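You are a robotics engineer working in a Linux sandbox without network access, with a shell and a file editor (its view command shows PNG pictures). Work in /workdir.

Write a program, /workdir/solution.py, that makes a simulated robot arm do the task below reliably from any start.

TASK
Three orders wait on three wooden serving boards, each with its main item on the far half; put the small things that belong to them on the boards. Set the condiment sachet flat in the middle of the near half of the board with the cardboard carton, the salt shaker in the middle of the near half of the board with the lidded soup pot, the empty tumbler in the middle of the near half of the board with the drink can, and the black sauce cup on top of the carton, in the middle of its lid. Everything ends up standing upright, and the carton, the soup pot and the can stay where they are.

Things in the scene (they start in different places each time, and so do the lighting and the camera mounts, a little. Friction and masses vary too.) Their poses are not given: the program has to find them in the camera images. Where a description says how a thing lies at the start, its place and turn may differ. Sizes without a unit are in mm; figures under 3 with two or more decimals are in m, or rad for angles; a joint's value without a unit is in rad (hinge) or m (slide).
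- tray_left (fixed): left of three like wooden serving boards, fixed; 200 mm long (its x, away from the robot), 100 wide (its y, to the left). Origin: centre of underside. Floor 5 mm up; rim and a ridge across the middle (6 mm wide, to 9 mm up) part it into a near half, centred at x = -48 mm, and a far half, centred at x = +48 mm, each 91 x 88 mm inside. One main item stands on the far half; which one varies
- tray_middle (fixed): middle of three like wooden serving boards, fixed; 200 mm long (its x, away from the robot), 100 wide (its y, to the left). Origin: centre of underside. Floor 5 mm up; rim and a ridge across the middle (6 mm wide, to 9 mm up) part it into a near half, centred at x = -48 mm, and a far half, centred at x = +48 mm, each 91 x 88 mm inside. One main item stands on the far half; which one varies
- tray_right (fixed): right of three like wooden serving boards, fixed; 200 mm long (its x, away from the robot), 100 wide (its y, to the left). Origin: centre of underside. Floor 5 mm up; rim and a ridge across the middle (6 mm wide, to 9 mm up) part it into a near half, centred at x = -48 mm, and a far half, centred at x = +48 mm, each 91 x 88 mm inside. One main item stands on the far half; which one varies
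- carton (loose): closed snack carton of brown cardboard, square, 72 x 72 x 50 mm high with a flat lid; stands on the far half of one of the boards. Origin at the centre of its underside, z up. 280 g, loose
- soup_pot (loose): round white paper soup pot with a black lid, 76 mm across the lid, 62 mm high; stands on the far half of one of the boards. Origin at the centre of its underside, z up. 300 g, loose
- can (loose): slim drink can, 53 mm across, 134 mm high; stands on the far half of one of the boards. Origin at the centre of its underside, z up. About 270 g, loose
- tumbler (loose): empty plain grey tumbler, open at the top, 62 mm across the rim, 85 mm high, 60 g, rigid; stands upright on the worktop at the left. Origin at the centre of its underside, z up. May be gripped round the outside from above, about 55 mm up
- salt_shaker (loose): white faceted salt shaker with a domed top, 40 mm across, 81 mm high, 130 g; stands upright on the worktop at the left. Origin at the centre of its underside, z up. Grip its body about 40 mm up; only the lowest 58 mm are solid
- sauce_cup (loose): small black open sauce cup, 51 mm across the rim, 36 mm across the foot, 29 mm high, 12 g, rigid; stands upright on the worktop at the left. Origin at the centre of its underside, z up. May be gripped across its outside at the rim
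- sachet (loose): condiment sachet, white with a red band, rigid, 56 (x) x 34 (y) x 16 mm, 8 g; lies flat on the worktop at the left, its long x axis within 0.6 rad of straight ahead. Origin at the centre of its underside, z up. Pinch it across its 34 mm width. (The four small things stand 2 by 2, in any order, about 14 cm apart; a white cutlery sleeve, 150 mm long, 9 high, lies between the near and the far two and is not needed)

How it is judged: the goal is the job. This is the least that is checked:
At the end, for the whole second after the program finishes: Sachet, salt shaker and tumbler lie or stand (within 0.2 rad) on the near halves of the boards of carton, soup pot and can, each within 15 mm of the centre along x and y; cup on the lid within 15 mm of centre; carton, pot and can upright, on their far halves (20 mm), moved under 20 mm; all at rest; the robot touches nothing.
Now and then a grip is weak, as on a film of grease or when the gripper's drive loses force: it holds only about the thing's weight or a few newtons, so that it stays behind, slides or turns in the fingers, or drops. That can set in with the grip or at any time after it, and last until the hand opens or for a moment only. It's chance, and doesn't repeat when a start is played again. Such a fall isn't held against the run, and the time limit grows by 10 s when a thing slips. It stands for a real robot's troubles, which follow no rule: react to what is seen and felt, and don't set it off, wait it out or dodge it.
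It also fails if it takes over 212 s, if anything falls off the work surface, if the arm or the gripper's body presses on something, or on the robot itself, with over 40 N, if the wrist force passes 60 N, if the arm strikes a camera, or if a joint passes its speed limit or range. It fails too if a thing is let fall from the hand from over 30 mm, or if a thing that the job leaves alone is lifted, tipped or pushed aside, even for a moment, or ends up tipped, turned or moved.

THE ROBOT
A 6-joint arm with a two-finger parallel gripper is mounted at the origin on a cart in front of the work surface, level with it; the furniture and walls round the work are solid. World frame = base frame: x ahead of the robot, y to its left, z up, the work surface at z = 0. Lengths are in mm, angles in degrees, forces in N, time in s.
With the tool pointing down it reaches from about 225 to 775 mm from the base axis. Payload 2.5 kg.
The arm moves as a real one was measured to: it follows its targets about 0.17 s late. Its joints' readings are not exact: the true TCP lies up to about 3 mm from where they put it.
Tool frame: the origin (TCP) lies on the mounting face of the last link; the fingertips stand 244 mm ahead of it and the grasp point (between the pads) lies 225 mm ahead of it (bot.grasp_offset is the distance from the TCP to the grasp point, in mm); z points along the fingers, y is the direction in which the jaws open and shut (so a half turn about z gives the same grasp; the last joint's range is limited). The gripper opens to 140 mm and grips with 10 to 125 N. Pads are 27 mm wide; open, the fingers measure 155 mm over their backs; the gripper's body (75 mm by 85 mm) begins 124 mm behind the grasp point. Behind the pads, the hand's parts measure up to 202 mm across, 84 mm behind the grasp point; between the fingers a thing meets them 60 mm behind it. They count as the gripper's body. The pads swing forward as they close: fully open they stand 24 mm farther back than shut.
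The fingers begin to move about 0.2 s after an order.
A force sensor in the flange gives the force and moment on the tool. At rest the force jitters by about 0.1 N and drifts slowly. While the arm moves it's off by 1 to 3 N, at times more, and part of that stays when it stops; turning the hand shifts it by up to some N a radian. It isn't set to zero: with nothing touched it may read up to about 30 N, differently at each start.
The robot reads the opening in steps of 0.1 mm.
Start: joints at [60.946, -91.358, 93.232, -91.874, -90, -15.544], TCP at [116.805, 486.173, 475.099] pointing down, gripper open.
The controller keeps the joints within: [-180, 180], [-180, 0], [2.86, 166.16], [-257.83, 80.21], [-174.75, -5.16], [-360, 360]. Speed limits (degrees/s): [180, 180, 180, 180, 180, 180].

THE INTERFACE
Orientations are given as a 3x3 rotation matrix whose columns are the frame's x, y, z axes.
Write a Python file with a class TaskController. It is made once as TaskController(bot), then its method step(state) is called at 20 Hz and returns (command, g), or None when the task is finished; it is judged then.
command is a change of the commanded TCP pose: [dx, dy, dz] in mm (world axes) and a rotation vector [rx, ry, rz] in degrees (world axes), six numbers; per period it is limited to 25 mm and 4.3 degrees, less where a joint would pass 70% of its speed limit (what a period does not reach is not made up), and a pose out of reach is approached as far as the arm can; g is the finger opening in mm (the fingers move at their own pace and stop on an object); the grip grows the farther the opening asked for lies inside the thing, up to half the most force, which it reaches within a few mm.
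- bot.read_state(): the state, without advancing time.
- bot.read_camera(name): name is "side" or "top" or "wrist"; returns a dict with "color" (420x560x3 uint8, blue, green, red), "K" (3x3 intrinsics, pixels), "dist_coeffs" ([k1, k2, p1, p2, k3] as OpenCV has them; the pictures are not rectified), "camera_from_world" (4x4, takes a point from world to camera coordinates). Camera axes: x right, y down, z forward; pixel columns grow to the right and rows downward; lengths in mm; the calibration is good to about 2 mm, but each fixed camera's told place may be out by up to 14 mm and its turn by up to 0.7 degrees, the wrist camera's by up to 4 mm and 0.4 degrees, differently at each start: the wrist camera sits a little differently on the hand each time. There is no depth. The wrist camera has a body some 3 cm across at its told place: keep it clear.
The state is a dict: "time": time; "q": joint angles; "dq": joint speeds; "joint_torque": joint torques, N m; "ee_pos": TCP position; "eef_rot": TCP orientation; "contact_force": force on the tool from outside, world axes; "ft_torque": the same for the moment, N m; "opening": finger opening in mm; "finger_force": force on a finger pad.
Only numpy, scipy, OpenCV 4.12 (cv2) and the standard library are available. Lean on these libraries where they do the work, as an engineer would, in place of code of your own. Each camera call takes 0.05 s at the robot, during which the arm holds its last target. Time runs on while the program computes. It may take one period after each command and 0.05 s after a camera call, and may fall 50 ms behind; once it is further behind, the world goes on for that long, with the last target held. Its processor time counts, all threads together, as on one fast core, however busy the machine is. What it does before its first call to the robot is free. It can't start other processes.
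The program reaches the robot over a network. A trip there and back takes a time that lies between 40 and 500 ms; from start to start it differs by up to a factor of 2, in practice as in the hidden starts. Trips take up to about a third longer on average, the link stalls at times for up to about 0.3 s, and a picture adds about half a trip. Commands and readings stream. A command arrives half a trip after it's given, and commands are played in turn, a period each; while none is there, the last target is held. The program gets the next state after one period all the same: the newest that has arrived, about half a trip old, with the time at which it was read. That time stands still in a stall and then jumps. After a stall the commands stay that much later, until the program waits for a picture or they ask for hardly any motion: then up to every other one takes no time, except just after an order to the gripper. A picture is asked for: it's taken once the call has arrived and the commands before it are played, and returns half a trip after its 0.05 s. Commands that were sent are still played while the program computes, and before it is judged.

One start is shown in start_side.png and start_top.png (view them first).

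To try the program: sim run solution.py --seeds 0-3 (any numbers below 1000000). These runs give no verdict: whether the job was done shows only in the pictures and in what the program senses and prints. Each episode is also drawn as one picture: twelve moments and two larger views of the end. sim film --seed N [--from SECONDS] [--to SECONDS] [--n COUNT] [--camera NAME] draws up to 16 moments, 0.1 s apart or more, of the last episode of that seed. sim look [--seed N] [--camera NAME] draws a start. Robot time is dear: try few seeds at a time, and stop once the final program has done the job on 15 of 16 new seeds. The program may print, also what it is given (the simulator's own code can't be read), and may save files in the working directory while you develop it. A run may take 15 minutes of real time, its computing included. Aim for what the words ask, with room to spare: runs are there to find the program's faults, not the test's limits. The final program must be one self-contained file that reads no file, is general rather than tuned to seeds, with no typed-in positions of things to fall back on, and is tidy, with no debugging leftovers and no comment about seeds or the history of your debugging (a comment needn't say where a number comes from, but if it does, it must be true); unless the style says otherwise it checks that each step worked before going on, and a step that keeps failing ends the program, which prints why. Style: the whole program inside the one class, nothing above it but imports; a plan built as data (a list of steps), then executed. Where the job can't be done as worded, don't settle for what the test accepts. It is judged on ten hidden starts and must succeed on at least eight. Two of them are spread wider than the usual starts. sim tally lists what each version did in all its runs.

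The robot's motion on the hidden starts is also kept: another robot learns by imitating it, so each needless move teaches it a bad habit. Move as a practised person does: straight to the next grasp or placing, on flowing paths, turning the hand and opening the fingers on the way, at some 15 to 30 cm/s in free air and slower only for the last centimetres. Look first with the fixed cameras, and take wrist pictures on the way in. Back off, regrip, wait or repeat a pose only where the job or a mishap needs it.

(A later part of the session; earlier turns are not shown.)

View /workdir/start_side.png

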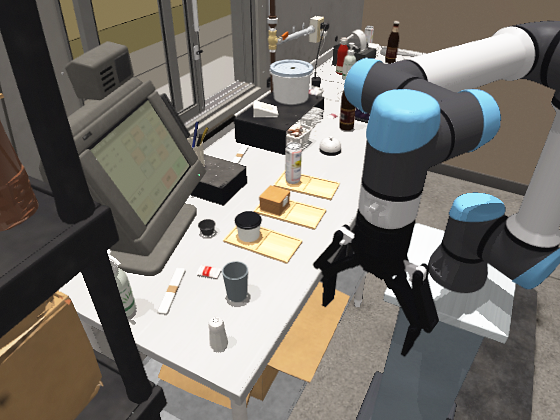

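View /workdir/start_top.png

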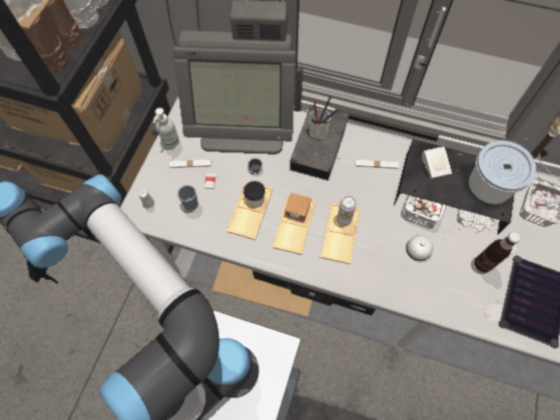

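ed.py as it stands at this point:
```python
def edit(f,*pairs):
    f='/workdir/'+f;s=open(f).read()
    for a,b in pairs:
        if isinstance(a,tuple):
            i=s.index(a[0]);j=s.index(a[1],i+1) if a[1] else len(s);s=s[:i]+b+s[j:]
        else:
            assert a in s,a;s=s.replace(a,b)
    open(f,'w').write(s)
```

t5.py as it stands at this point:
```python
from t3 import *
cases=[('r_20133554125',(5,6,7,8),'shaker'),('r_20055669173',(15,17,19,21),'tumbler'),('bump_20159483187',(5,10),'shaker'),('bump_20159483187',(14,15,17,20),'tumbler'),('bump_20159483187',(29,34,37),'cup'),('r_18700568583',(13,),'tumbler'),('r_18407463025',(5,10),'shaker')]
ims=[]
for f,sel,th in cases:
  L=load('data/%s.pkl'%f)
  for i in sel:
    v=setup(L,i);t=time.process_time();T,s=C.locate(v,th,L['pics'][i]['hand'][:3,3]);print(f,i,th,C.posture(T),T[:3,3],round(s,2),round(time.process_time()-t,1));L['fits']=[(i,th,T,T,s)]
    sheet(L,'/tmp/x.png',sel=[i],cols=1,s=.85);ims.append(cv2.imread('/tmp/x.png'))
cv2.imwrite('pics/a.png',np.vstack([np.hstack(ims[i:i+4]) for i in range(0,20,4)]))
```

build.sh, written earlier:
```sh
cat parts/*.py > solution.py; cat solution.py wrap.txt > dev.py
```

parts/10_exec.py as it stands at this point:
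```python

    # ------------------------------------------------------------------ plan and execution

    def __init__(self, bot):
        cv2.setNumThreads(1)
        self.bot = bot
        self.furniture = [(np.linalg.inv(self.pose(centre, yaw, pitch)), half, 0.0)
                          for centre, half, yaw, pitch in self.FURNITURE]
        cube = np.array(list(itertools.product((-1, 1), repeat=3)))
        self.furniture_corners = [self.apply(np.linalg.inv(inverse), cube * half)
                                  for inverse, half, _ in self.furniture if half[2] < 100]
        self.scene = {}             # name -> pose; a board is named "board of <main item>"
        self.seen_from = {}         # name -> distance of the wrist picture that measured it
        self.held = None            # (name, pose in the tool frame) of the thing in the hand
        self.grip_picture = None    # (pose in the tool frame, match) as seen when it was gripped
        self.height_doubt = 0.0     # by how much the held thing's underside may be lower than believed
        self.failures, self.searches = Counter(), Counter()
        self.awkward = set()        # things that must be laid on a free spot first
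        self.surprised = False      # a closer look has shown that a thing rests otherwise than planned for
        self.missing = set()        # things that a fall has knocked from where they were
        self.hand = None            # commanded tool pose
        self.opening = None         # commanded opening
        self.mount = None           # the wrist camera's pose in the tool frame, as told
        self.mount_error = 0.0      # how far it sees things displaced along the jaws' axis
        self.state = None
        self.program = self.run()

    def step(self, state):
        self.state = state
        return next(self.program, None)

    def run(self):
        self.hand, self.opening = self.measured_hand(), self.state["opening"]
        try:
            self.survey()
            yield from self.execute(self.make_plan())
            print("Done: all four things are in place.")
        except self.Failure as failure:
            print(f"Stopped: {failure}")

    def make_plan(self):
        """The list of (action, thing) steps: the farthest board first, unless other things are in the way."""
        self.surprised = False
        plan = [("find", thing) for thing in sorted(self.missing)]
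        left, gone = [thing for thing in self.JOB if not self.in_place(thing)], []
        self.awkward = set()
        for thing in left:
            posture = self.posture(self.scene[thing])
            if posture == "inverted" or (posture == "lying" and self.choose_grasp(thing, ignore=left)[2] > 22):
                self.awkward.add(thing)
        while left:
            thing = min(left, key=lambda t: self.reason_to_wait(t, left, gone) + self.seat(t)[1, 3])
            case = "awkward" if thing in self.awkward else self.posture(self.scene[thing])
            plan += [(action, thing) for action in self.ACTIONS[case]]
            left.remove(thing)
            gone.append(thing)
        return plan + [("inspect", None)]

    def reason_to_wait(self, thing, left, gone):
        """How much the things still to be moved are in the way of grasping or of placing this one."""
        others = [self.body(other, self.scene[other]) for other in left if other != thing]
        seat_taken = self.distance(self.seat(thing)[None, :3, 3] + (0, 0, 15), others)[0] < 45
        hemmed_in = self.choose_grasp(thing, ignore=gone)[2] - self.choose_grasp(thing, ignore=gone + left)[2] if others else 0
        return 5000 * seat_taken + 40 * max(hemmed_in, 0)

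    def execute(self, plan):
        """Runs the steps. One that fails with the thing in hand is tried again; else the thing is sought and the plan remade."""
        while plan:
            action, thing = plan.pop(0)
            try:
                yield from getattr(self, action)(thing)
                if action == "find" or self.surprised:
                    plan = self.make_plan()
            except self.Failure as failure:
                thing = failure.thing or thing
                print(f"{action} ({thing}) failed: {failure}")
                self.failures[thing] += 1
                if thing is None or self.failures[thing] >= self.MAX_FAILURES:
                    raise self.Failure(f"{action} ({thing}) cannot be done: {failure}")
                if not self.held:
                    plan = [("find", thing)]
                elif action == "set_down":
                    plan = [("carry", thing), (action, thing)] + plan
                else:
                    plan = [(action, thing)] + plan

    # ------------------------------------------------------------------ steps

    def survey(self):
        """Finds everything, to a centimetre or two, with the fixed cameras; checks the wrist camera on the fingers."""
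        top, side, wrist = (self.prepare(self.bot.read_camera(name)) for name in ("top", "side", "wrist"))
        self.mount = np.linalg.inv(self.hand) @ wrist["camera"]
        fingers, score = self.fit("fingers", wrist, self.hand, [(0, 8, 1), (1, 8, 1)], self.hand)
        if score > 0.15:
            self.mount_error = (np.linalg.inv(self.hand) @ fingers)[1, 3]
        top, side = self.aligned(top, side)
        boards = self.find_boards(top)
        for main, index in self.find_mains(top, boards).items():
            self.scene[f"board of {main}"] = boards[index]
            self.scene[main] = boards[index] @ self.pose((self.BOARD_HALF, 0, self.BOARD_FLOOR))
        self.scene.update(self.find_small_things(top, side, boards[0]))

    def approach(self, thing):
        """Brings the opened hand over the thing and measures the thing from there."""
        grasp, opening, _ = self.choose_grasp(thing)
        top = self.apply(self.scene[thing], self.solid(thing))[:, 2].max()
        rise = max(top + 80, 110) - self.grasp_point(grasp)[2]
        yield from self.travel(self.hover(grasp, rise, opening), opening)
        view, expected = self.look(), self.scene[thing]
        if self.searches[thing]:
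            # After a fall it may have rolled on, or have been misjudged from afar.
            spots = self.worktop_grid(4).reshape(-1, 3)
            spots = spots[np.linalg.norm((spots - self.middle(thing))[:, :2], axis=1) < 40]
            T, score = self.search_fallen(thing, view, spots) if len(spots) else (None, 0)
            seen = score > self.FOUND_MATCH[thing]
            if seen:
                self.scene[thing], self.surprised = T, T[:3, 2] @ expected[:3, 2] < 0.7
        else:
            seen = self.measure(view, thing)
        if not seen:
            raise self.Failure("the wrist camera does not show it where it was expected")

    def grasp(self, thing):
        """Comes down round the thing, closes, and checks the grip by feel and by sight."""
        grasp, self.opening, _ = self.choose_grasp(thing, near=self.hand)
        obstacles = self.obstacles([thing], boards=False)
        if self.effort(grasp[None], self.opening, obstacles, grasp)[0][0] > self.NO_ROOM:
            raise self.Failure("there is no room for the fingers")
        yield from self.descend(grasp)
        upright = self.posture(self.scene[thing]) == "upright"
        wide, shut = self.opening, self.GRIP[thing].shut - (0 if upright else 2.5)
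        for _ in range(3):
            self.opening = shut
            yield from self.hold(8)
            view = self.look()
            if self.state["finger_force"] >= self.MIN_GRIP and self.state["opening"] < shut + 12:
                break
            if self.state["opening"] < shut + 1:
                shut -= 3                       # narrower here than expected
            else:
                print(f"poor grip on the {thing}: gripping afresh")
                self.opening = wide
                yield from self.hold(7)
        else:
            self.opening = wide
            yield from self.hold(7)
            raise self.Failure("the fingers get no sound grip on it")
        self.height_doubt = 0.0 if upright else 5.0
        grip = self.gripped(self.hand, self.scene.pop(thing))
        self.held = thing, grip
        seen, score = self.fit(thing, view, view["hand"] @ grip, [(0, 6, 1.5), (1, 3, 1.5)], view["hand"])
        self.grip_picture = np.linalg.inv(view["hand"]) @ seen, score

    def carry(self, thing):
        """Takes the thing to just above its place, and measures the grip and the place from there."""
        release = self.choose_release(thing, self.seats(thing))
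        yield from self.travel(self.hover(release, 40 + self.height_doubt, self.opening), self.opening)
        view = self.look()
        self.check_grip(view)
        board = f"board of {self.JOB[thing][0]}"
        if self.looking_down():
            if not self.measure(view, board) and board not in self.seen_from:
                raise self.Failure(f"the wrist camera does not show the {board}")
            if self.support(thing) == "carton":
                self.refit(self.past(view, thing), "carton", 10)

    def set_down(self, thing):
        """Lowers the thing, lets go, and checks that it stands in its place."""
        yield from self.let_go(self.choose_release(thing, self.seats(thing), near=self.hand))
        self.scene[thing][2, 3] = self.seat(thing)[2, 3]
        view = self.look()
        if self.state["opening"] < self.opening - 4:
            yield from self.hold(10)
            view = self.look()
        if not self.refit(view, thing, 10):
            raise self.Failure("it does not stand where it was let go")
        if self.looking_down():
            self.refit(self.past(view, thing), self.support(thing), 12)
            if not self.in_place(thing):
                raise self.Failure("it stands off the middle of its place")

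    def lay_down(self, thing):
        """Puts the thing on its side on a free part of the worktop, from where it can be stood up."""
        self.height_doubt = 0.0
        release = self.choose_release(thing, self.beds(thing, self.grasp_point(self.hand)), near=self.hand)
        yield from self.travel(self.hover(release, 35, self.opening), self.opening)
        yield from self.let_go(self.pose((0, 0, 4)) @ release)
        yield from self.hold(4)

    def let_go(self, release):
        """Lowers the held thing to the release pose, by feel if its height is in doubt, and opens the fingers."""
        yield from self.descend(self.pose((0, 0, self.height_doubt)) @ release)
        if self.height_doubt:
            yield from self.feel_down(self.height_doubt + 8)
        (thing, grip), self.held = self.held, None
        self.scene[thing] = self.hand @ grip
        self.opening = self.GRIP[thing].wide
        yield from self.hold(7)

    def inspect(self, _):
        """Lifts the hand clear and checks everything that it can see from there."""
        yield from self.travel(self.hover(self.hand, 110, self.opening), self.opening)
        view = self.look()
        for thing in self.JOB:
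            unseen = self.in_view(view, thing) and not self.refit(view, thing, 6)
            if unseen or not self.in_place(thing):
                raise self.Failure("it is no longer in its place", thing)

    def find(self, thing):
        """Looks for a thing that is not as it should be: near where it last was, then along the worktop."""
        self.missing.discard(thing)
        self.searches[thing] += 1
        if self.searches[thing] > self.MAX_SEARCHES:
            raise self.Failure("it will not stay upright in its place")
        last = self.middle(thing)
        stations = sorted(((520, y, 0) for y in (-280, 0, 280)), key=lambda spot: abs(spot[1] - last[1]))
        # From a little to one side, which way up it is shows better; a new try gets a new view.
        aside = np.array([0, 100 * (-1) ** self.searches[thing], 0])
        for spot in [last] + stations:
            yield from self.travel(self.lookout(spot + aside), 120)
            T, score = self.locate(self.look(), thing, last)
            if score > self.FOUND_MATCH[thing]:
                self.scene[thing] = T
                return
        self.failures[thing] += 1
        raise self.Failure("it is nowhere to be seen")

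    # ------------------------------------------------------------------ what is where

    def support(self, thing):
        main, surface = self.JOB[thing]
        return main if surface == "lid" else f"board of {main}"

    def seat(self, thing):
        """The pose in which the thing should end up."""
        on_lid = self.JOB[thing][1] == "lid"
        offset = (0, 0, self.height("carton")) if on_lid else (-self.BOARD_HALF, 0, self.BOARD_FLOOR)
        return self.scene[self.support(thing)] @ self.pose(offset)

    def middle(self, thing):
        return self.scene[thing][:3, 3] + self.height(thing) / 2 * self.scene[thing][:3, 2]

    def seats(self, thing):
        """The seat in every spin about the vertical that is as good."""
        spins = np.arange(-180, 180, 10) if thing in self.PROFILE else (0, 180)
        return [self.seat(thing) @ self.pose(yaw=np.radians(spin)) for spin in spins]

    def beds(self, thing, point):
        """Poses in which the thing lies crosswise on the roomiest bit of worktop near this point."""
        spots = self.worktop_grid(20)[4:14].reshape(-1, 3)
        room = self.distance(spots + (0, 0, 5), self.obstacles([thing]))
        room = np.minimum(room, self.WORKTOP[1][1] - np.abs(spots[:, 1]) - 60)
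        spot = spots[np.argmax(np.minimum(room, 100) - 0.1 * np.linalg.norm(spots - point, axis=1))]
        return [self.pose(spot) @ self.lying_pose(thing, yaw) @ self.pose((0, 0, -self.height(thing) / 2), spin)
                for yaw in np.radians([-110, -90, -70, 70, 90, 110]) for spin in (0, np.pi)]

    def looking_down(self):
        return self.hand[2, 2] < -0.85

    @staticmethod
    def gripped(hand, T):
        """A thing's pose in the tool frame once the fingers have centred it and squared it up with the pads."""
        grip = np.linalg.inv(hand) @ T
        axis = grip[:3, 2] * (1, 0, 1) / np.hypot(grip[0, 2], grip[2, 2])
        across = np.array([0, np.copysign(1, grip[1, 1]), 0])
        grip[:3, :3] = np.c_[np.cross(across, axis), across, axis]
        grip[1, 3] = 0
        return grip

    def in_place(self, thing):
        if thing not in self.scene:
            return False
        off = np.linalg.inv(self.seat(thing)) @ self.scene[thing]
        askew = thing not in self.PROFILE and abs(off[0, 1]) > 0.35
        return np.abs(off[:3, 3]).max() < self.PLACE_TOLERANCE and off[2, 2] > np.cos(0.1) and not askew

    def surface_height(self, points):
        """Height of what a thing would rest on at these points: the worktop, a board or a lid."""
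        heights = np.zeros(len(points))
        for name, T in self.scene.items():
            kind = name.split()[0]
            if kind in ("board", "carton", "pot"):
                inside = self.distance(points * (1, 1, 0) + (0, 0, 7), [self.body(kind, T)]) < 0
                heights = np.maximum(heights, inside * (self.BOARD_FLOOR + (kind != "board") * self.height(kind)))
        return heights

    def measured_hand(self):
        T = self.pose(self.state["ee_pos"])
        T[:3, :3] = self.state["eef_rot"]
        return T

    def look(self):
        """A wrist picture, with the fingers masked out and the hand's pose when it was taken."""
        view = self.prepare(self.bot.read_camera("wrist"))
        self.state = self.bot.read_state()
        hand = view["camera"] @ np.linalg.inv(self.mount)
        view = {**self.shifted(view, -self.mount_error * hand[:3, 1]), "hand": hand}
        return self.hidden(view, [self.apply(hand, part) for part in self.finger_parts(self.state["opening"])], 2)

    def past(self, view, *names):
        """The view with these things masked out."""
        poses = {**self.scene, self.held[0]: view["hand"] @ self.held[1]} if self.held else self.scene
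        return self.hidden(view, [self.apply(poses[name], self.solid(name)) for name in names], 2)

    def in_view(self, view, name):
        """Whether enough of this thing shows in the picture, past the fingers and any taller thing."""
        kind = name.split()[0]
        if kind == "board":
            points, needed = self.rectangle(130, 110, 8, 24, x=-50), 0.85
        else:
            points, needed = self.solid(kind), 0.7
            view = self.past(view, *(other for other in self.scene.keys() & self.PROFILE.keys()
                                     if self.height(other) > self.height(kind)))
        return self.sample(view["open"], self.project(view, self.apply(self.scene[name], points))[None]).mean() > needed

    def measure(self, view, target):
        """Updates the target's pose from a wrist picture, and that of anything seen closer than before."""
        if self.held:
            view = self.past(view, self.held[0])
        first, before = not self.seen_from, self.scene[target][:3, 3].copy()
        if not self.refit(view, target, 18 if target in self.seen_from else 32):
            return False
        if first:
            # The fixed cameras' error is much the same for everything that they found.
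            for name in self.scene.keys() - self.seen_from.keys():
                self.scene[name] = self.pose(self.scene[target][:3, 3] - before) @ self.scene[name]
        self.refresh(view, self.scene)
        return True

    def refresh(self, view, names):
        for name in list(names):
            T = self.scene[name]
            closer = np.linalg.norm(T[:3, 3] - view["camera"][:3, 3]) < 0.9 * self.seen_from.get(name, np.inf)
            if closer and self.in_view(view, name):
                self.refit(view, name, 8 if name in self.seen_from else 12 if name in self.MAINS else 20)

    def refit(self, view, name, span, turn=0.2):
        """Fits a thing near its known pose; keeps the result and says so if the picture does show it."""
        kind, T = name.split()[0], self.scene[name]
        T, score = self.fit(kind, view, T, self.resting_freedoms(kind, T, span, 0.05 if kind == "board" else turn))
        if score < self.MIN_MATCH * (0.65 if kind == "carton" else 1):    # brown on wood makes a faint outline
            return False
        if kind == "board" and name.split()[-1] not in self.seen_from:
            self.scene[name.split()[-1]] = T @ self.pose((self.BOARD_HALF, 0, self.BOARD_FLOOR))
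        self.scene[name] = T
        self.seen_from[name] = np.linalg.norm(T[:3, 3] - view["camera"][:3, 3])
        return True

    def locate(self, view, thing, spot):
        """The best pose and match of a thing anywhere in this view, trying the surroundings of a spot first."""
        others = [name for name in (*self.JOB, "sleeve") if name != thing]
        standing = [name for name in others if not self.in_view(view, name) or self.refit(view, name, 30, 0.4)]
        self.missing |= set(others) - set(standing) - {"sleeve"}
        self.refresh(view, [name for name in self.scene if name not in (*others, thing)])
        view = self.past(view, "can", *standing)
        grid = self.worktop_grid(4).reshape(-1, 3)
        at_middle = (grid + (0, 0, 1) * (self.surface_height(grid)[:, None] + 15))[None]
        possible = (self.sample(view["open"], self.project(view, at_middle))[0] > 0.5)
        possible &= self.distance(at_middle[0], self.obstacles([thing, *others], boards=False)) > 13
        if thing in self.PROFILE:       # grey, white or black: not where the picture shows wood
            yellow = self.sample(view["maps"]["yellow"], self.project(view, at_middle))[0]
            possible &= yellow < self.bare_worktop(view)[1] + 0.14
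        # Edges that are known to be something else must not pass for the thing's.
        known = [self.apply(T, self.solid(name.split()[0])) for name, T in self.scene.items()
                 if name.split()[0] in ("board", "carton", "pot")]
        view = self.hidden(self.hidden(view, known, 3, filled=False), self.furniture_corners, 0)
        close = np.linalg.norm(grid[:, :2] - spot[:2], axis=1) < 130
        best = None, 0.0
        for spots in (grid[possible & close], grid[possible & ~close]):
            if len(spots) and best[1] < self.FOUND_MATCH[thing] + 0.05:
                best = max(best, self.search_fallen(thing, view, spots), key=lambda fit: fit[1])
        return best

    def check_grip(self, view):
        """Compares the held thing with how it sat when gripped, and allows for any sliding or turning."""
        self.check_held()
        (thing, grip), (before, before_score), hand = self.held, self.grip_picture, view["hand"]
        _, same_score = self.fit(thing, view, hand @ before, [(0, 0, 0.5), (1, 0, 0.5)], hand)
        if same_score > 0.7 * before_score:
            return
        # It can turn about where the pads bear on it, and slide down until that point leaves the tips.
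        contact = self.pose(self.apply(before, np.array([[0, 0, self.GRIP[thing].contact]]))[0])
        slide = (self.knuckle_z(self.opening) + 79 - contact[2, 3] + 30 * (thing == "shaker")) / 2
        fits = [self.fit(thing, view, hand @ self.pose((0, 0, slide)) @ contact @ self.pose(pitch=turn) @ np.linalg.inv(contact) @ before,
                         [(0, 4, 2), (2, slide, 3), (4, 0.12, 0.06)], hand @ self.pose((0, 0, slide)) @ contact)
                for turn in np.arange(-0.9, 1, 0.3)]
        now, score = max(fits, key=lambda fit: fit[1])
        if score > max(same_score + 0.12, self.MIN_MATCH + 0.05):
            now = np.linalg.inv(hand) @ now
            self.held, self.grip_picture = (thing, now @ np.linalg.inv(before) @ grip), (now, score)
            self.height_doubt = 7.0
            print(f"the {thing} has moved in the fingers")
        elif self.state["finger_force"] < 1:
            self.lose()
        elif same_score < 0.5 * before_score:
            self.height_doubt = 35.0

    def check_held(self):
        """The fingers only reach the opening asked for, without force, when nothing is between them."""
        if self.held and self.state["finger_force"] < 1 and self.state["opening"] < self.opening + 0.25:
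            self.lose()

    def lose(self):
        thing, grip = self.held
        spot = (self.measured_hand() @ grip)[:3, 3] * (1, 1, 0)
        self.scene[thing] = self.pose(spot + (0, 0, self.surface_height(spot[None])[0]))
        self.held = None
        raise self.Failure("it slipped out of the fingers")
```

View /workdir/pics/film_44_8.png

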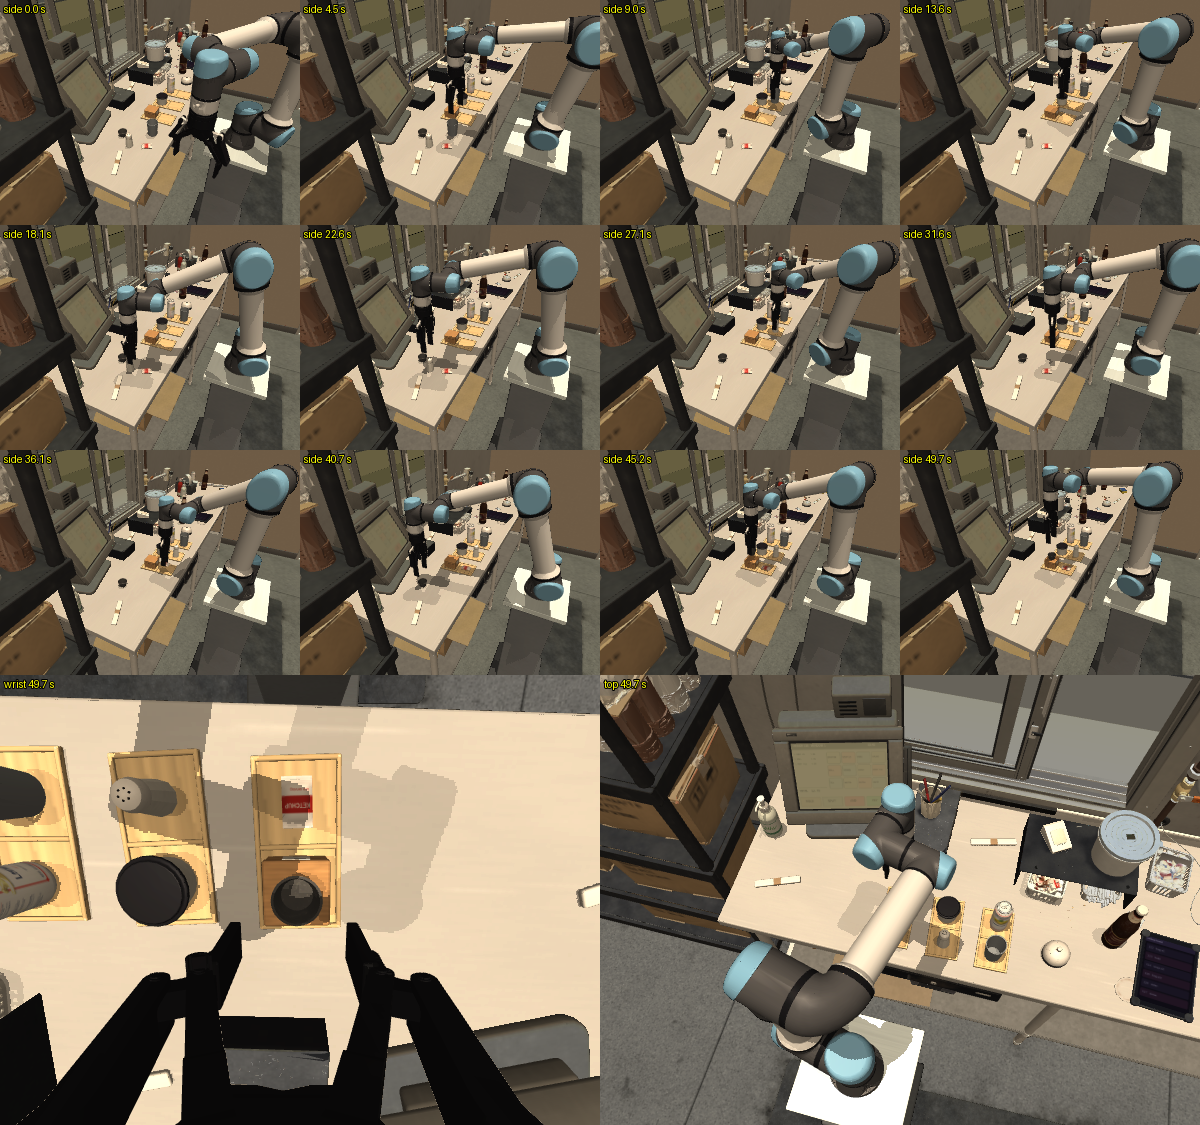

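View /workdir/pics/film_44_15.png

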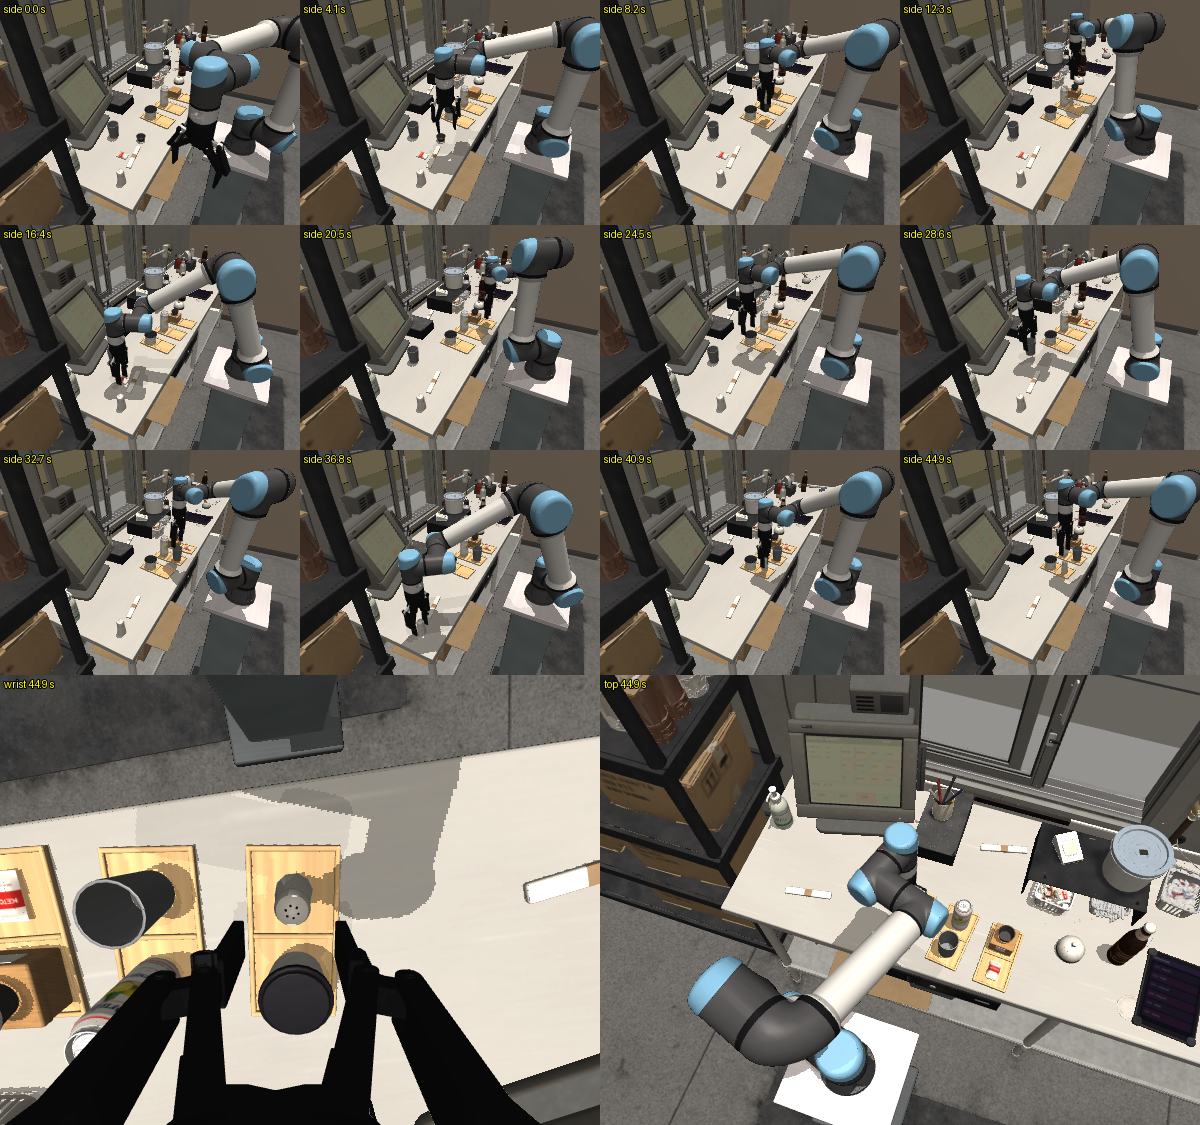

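```bash
cd /workdir && cat inject.txt; cat wrap.txt; python3 - <<'E'
from ed import edit
edit('parts/10_exec.py',
("""        possible = (self.sample(view["open"], self.project(view, at_middle))[0] > 0.5)
""","""        possible = self.sample(view["open"], self.project(view, at_middle))[0] > 0.5
        possible &= np.linalg.norm(grid, axis=1) < self.REACH + 25
"""))
E
sh build.sh; OMP_NUM_THREADS=1 python3 t5.py 2>&1 | tail -20
```

```text


Logged = TaskController
class TaskController(Logged):
    """Development only: opens the fingers briefly in mid-carry to exercise the recovery."""
    def step(s, st):
        r = Logged.step(s, st)
        if r is None: return r
        d = s.__dict__.setdefault('inj', dict(done=set(), n=0, left=0, rng=np.random.default_rng(time.time_ns())))
        if s.stage and s.stage[0]=='carry' and s.held and s.stage[1] in DROP and s.stage[1] not in d['done']:
            if d['n']==0: d['at']=d['rng'].integers(14,28)
            d['n']+=1
            if d['n']>=d['at']:
                d['done'].add(s.stage[1]); d['left']=5; d['n']=0; print('inject',s.stage[1],round(st['time'],1))
        else: d['n']=0
        if d['left']:
            d['left']-=1; return r[0], r[1]+14
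        return r


import pickle, time
Base = TaskController
class Spy:
    def __init__(s, bot, log): s.b=bot; s.log=log; s.grasp_offset=bot.grasp_offset
    def rec(s, pic):
        L=s.log; n=s.__dict__.setdefault('n',[0,0]); f=s.__dict__.setdefault('f',None) or open('/workdir/data/i_%d.pkl'%(time.time_ns()//1000%10**11),'wb')
        if s.f is None: print(f.name)
        s.f=f; pickle.dump((pic,L['steps'][n[0]:],L['fits'][n[1]:],s.owner.mount,s.owner.mount_error),f); f.flush(); s.n=[len(L['steps']),len(L['fits'])]
    def read_state(s): return s.b.read_state()
    def read_camera(s, n):
        c=s.b.read_camera(n); o=s.owner
        s.log['pics'].append(dict(name=n,shot=c,state=s.b.read_state(),stage=o.stage,scene={k:v.copy() for k,v in o.scene.items()},held=o.held,hand=o.hand.copy(),i=len(s.log['steps'])))
        s.rec(s.log['pics'][-1]); return c
class TaskController(Base):
    def __init__(s, bot):
        s.log=dict(pics=[],steps=[],fits=[]); s.stage=None; spy=Spy(bot,s.log); spy.owner=s
        Base.__init__(s,spy)
        for n in ('approach','grasp','carry','set_down','inspect','find','lay_down'):
            if hasattr(s,n): s.wrap(n)
    def wrap(s,n):
        f=getattr(s,n)
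        def g(*a):
            s.stage=(n,)+a[:1]; return f(*a)
        setattr(s,n,g)
    def fit(s,kind,view,T,*a,**k):
        r=Base.fit(s,kind,view,T,*a,**k); s.log['fits'].append((len(s.log['pics'])-1,kind,T.copy(),r[0].copy(),r[1])); return r
    def step(s,st):
        t=time.process_time()
        try: r=Base.step(s,st)
        except Exception:
            import traceback; print(traceback.format_exc()); r=None
        s.log['steps'].append((st,s.hand.copy(),s.opening,s.stage,time.process_time()-t))
        if r is None:
            s.stage=('end',); s.bot.read_camera('side')
        return r
r_20133554125 5 shaker inverted [542.1 361.2  58. ] 0.42 2.1
r_20133554125 6 shaker inverted [543.1 360.2  58. ] 0.36 4.7
r_20133554125 7 shaker lying [ 440.3 -132.5   19.6] 0.27 3.8
r_20133554125 8 shaker inverted [543.2 362.3  58. ] 0.46 1.4
r_20055669173 15 tumbler lying [571.5 -37.4  91.4] 0.69 0.7
r_20055669173 17 tumbler lying [571.9 -40.6  98.4] 0.63 1.0
r_20055669173 19 tumbler lying [571.2 -37.9  91.4] 0.72 0.7
r_20055669173 21 tumbler lying [572.1 -37.6  91.4] 0.69 0.6
bump_20159483187 5 shaker lying [489.2  31.6  19.6] 0.42 1.0
bump_20159483187 10 shaker upright [ 473.9 -188.2    5. ] 0.53 1.0
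bump_20159483187 14 tumbler lying [480.4  81.7  24.4] 0.7 0.6
bump_20159483187 15 tumbler lying [479.1  81.9  24.4] 0.69 2.3
bump_20159483187 17 tumbler lying [479.3  83.9  24.4] 0.79 1.0
bump_20159483187 20 tumbler lying [467.4 377.   24.4] 0.77 1.1
bump_20159483187 29 cup lying [480.7 138.   22.4] 0.7 2.5
bump_20159483187 34 cup upright [579.1 131.8  55. ] 0.73 0.7
bump_20159483187 37 cup upright [453.6 337.5   0. ] 0.73 1.1
r_18700568583 13 tumbler lying [479.8  82.6  24.4] 0.71 0.7
r_18407463025 5 shaker lying [602.9 289.6  19.6] 0.44 1.4
r_18407463025 10 shaker lying [603.8 287.2  19.6] 0.33 3.5
```

```bash
cd /workdir && i=20; for t in cup shaker tumbler sachet; do (cat dev.py inject.txt; echo "DROP=('$t',)") > drop.py; echo "=== $t"; sim run drop.py --seeds $i 2>&1 | tail -22; i=$((i+1)); done
```

```text
=== cup
seed 20: ran (55.53 s, 4.67 s of it while the program computed)
  peaks (forces smoothed over 0.04 s; joint_speed as a share of its limit): {'wrist_N': 11.74, 'joint_speed': 0.53}
  printed:
    /workdir/data/i_21184785211.pkl
    inject cup 25.3
    carry (cup) failed: it slipped out of the fingers
    Done: all four things are in place.
seed 20 drawn, picture: /workdir/pics/film_45_20.png
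1 run
=== shaker
seed 21: ran (39.5 s, 3.58 s of it while the program computed)
  peaks (forces smoothed over 0.04 s; joint_speed as a share of its limit): {'wrist_N': 10.54, 'joint_speed': 0.54}
  printed:
    /workdir/data/i_21297387673.pkl
    approach (cup) failed: there is no free way for the hand
    inject shaker 29.0
    carry (shaker) failed: it slipped out of the fingers
    carry (shaker) failed: there is no free way for the hand
    carry (shaker) failed: there is no free way for the hand
    carry (shaker) failed: there is no free way for the hand
    carry (shaker) failed: there is no free way for the hand
    Stopped: carry (shaker) cannot be done: there is no free way for the hand
seed 21 drawn, picture: /workdir/pics/film_46_21.png
1 run
=== tumbler
seed 22: ran (54.45 s, 1.18 s of it while the program computed)
  peaks (forces smoothed over 0.04 s; joint_speed as a share of its limit): {'wrist_N': 11.82, 'joint_speed': 0.49}
  printed:
    /workdir/data/i_21370783940.pkl
    inject tumbler 40.3
    carry (tumbler) failed: it slipped out of the fingers
    Done: all four things are in place.
seed 22 drawn, picture: /workdir/pics/film_47_22.png
1 run
=== sachet
seed 23: ran (63.33 s, 3.98 s of it while the program computed)
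  peaks (forces smoothed over 0.04 s; joint_speed as a share of its limit): {'wrist_N': 8.73, 'joint_speed': 0.55}
  printed:
    /workdir/data/i_21473228823.pkl
    carry (shaker) failed: it slipped out of the fingers
    inject sachet 41.6
    carry (sachet) failed: it slipped out of the fingers
    set_down (sachet) failed: it does not stand where it was let go
    Done: all four things are in place.
seed 23 drawn, picture: /workdir/pics/film_48_23.png
1 run
```

View /workdir/pics/film_46_21.png

```bash
cd /workdir && cat an.py; cat fake.py; OMP_NUM_THREADS=1 python3 - <<'E'
from an import *
L=load('data/i_21297387673.pkl')
np.set_printoptions(precision=1,suppress=True)
for i,p in enumerate(L['pics']):
    print(i,p['name'],p['stage'],round(p['state']['time'],1),p['hand'][:3,3],np.round(p['state']['q']))
for k,v in L['pics'][-1]['scene'].items(): print(k,v[:3,3],v[:3,2])
print(L['pics'][-1]['held'])
E
```

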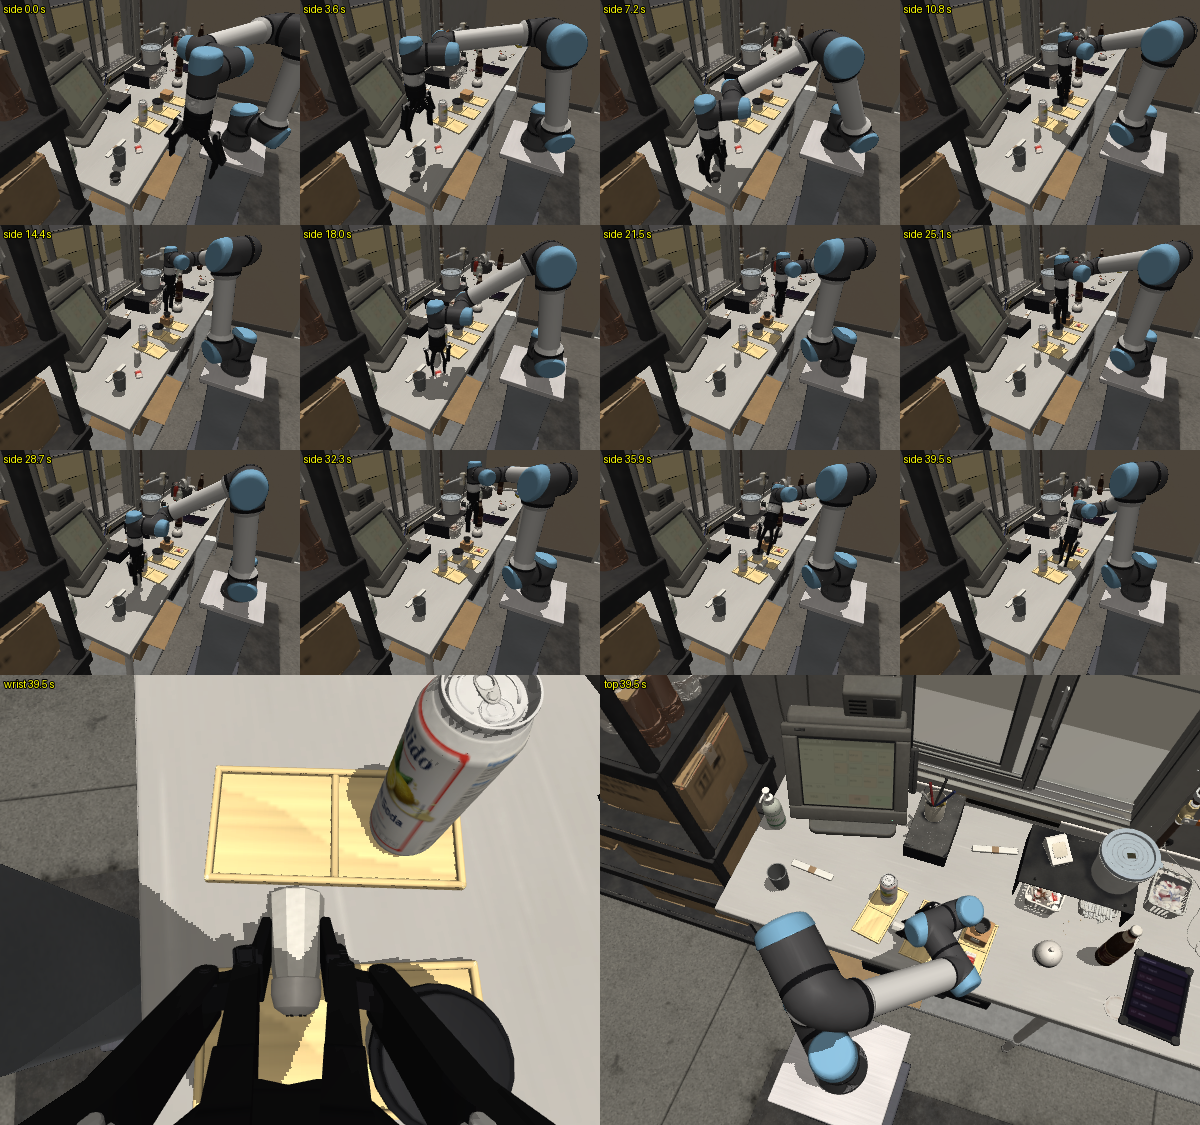

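```text
import pickle,glob,cv2,numpy as np,sys
np.set_printoptions(precision=1,suppress=True,linewidth=200)
from solution import TaskController
C=TaskController(type('B',(),dict(grasp_offset=225.1))())
def load(k=-1):
    f=open(k if isinstance(k,str) else sorted(glob.glob('data/i_*'))[k],'rb')
    if '/i_' not in f.name: return pickle.load(f)
    L=dict(pics=[],steps=[],fits=[])
    try:
        while True:
            p,s,ft,L['mount'],L['me']=pickle.load(f);L['pics'].append(p);L['steps']+=s;L['fits']+=ft;L['scene']=p['scene']
    except Exception: return L
def sheet(L,out='pics/a.png',sel=None,cols=4,s=1.0):
    ims=[]
    for i,p in enumerate(L['pics']):
        if sel is None and (p['name']!='wrist' or i<3): continue
        if sel is not None and i not in sel: continue
        v=C.prepare(p['shot']);v=C.shifted(v,-L.get('me',0)*p['hand'][:3,1]);im=cv2.resize((255*(v['image']/255.)**.8).astype(np.uint8),None,fx=s,fy=s,interpolation=cv2.INTER_CUBIC)
        best={}
        for e in L['fits']:
            key=e[1] if e[1]!='board' else id(e)
            if e[0]==i and (key not in best or e[4]>best[key][4]): best[key]=e
        for j,k,T0,T,sc in best.values():
            if j!=i or k=='fingers': continue
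            if k in C.PROFILE: T=C.facing(v,T[None])[0]
            for pts,*_ in C.features(k,v,T):
                for u in C.project(v,C.apply(T,pts)): cv2.circle(im,tuple(np.round((u+.5)*s-.5).astype(int).tolist()),1,(0,255,0) if sc>.27 else (0,0,255),-1)
            cv2.putText(im,'%.2f'%sc,(C.project(v,T[:3,3])*s).astype(int).tolist(),0,.45,(255,0,0),1)
        cv2.putText(im,'%d %s t=%.1f'%(i,p['stage'],p['state']['time']),(5,15),0,.5,(0,0,255),1);ims.append(im)
    while len(ims)%cols: ims.append(ims[0]*0)
    cv2.imwrite(out,np.vstack([np.hstack(ims[i:i+cols]) for i in range(0,len(ims),cols)]))
def trace(L,t0=0,t1=1e9,every=3):
    for st,H,g,stage,cpu in L['steps'][::every]:
        if t0<=st['time']<=t1: print('%.2f'%st['time'],stage,st['ee_pos'],'cmdz %.1f g %.1f open %.1f ff %.1f'%(H[2,3],g,st['opening'],st['finger_force']),st['contact_force'])
if __name__=='__main__':
    L=load(sys.argv[1] if len(sys.argv)>1 else -1);sheet(L)
    for p in L['pics']: print(p['stage'],'%.2f open %.1f ff %.1f'%(p['state']['time'],p['state']['opening'],p['state']['finger_force']),p['state']['ee_pos']-p['hand'][:3,3],p['state']['contact_force'])
# dry run of the planner on recorded fixed pictures (no robot time)
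import pickle,glob,numpy as np,time,sys
np.set_printoptions(precision=1,suppress=True,linewidth=200)
from solution import TaskController as B
import cv2
class Bot:
    grasp_offset=225.1
    def read_camera(s,n): return s.d[n]
    def read_state(s): return s.st
class T(B):
    def look(s): return {'hand':s.hand}
    def measure(s,v,t): s.seen_from[t]=300;return True
    def refit(s,*a): return True
    def in_view(s,*a): return True
    def past(s,v,*a): return v
    def fit(s,k,v,T,*a): return B.fit(s,k,v,T,*a) if 'P' in v else (T,1)
    def check_grip(s,*a): return None
    def follow(s,h,*a,**k):
        p=np.array([s.grasp_point(x) for x in h]);s.paths.append((p,s.held is not None))
        s.mins.append(int(s.clearance(h[::3],s.opening,s.obstacles()).min()))
        yield from B.follow(s,h,*a,**k)
ims=[]
for f in sorted(glob.glob('data/s_*.pkl')):
    b=Bot();b.d=pickle.load(open(f,'rb'));b.st=b.d['state'];c=T(b);c.paths=[];c.mins=[];n=0;cpu=[];mx=np.zeros(2)
    while True:
        t=time.process_time();r=c.step(b.st);cpu.append(time.process_time()-t)
        if r is None:break
        b.st=dict(b.st,opening=r[1],finger_force=20.,q=[0,0,0,0,0,-160 if n>40 else -15])
        if n==0: sc=dict(c.scene)
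        n+=1;mx=np.maximum(mx,[np.linalg.norm(r[0][:3]),np.linalg.norm(r[0][3:])])
    print('%.1f'%c.mount_error,'%.1f'%(n*.05),mx,[int(x*1000) for x in cpu if x>.02],c.mins)
    im=np.full((640,800,3),255,np.uint8);P=lambda p:np.c_[480-p[:,1]*.8,620-p[:,0]*.8+160].astype(np.int32)
    for k,X in sc.items(): cv2.polylines(im,[cv2.convexHull(P(c.apply(X,c.solid(k.split()[0]))))],True,(0,0,0));cv2.putText(im,k[:3],P(X[None,:3,3])[0].tolist(),0,.4,(0,0,0))
    for p,h in c.paths:
        cv2.polylines(im,[P(p)],False,(0,0,255) if h else (255,0,0));cv2.polylines(im,[np.c_[480-p[:,1]*.8,220-p[:,2]*.8].astype(np.int32)],False,(0,0,255) if h else (255,0,0))
    ims.append(im[:560])
cv2.imwrite('pics/a.png',np.vstack([np.hstack(ims[i:i+3]) for i in range(0,12,3)]))
0 top None 0.3 [116.8 486.2 475.1] [ 61. -91.  93. -92. -90. -16.]
1 side None 0.7 [116.8 486.2 475.1] [ 61. -91.  93. -92. -90. -16.]
2 wrist None 1.2 [116.8 486.2 475.1] [ 61. -91.  93. -92. -90. -16.]
3 wrist ('find', 'cup') 4.0 [478.5 399.4 425.1] [  28.  -74.   80.  -97.  -90. -152.]
4 wrist ('approach', 'cup') 6.0 [436.2 484.8 335.1] [  36.  -67.   85. -107.  -90. -129.]
5 wrist ('grasp', 'cup') 7.9 [435.7 483.6 255.1] [  36.  -63.   92. -118.  -90. -129.]
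6 wrist ('carry', 'cup') 11.9 [ 503.8 -251.8  352.1] [ -40.  -80.   99. -109.  -90. -216.]
7 wrist ('set_down', 'cup') 13.4 [ 507.4 -264.2  312.1] [ -41.  -76.  101. -115.  -90. -212.]
8 wrist ('approach', 'sachet') 16.7 [437.9 271.8 335.1] [  17.  -85.  108. -112.  -90. -118.]
9 wrist ('grasp', 'sachet') 18.5 [437.9 272.  248.1] [  17.  -79.  115. -126.  -90. -117.]
10 wrist ('carry', 'sachet') 21.9 [ 411.3 -256.3  295.1] [ -48.  -87.  116. -119.  -90. -223.]
11 wrist ('set_down', 'sachet') 23.4 [ 410.9 -257.2  255.1] [ -48.  -83.  119. -126.  -90. -223.]
12 wrist ('approach', 'shaker') 26.1 [486.8 193.3 386.1] [   7.  -86.  101. -105.  -90. -167.]
13 wrist ('grasp', 'shaker') 28.1 [487.6 195.2 265.1] [   7.  -79.  112. -123.  -90. -167.]
14 wrist ('carry', 'shaker') 30.3 [ 414.5 -101.5  312.1] [ -32.  -96.  123. -116.  -90. -205.]
15 wrist ('find', 'shaker') 31.8 [ 455.  -199.8  425.1] [ -39.  -91.  101.  -99.  -90. -219.]
16 wrist ('approach', 'shaker') 35.4 [ 433.2 -150.2  316.8] [ -41.  -90.  113.  -94.  -68. -131.]
17 wrist ('grasp', 'shaker') 37.5 [ 424.3 -148.1  231.1] [ -42.  -85.  123. -111.  -66. -127.]
18 side ('end',) 38.1 [ 424.3 -148.1  231.1] [ -42.  -85.  123. -111.  -66. -127.]
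board of carton [ 458.7 -261.3    0. ] [0. 0. 1.]
carton [ 507.  -263.5    5. ] [0. 0. 1.]
board of pot [ 462.2 -106.9    0. ] [0. 0. 1.]
pot [ 506.7 -117.1    5. ] [0. 0. 1.]
board of can [480.6  53.7   0. ] [0. 0. 1.]
can [537.6  44.8   5. ] [0. 0. 1.]
tumbler [471.3 392.6   0. ] [0. 0. 1.]
sleeve [548.9 315.1   0. ] [0. 0. 1.]
cup [ 506.9 -266.8   55. ] [0. 0. 1.]
sachet [ 411.1 -257.4    5. ] [0. 0. 1.]
('shaker', array([[ -0.4,   0. ,  -0.9,  28.3],
       [  0. ,   1. ,   0. ,   0. ],
       [  0.9,   0. ,  -0.4, 256.4],
       [  0. ,   0. ,   0. ,   1. ]]))
```

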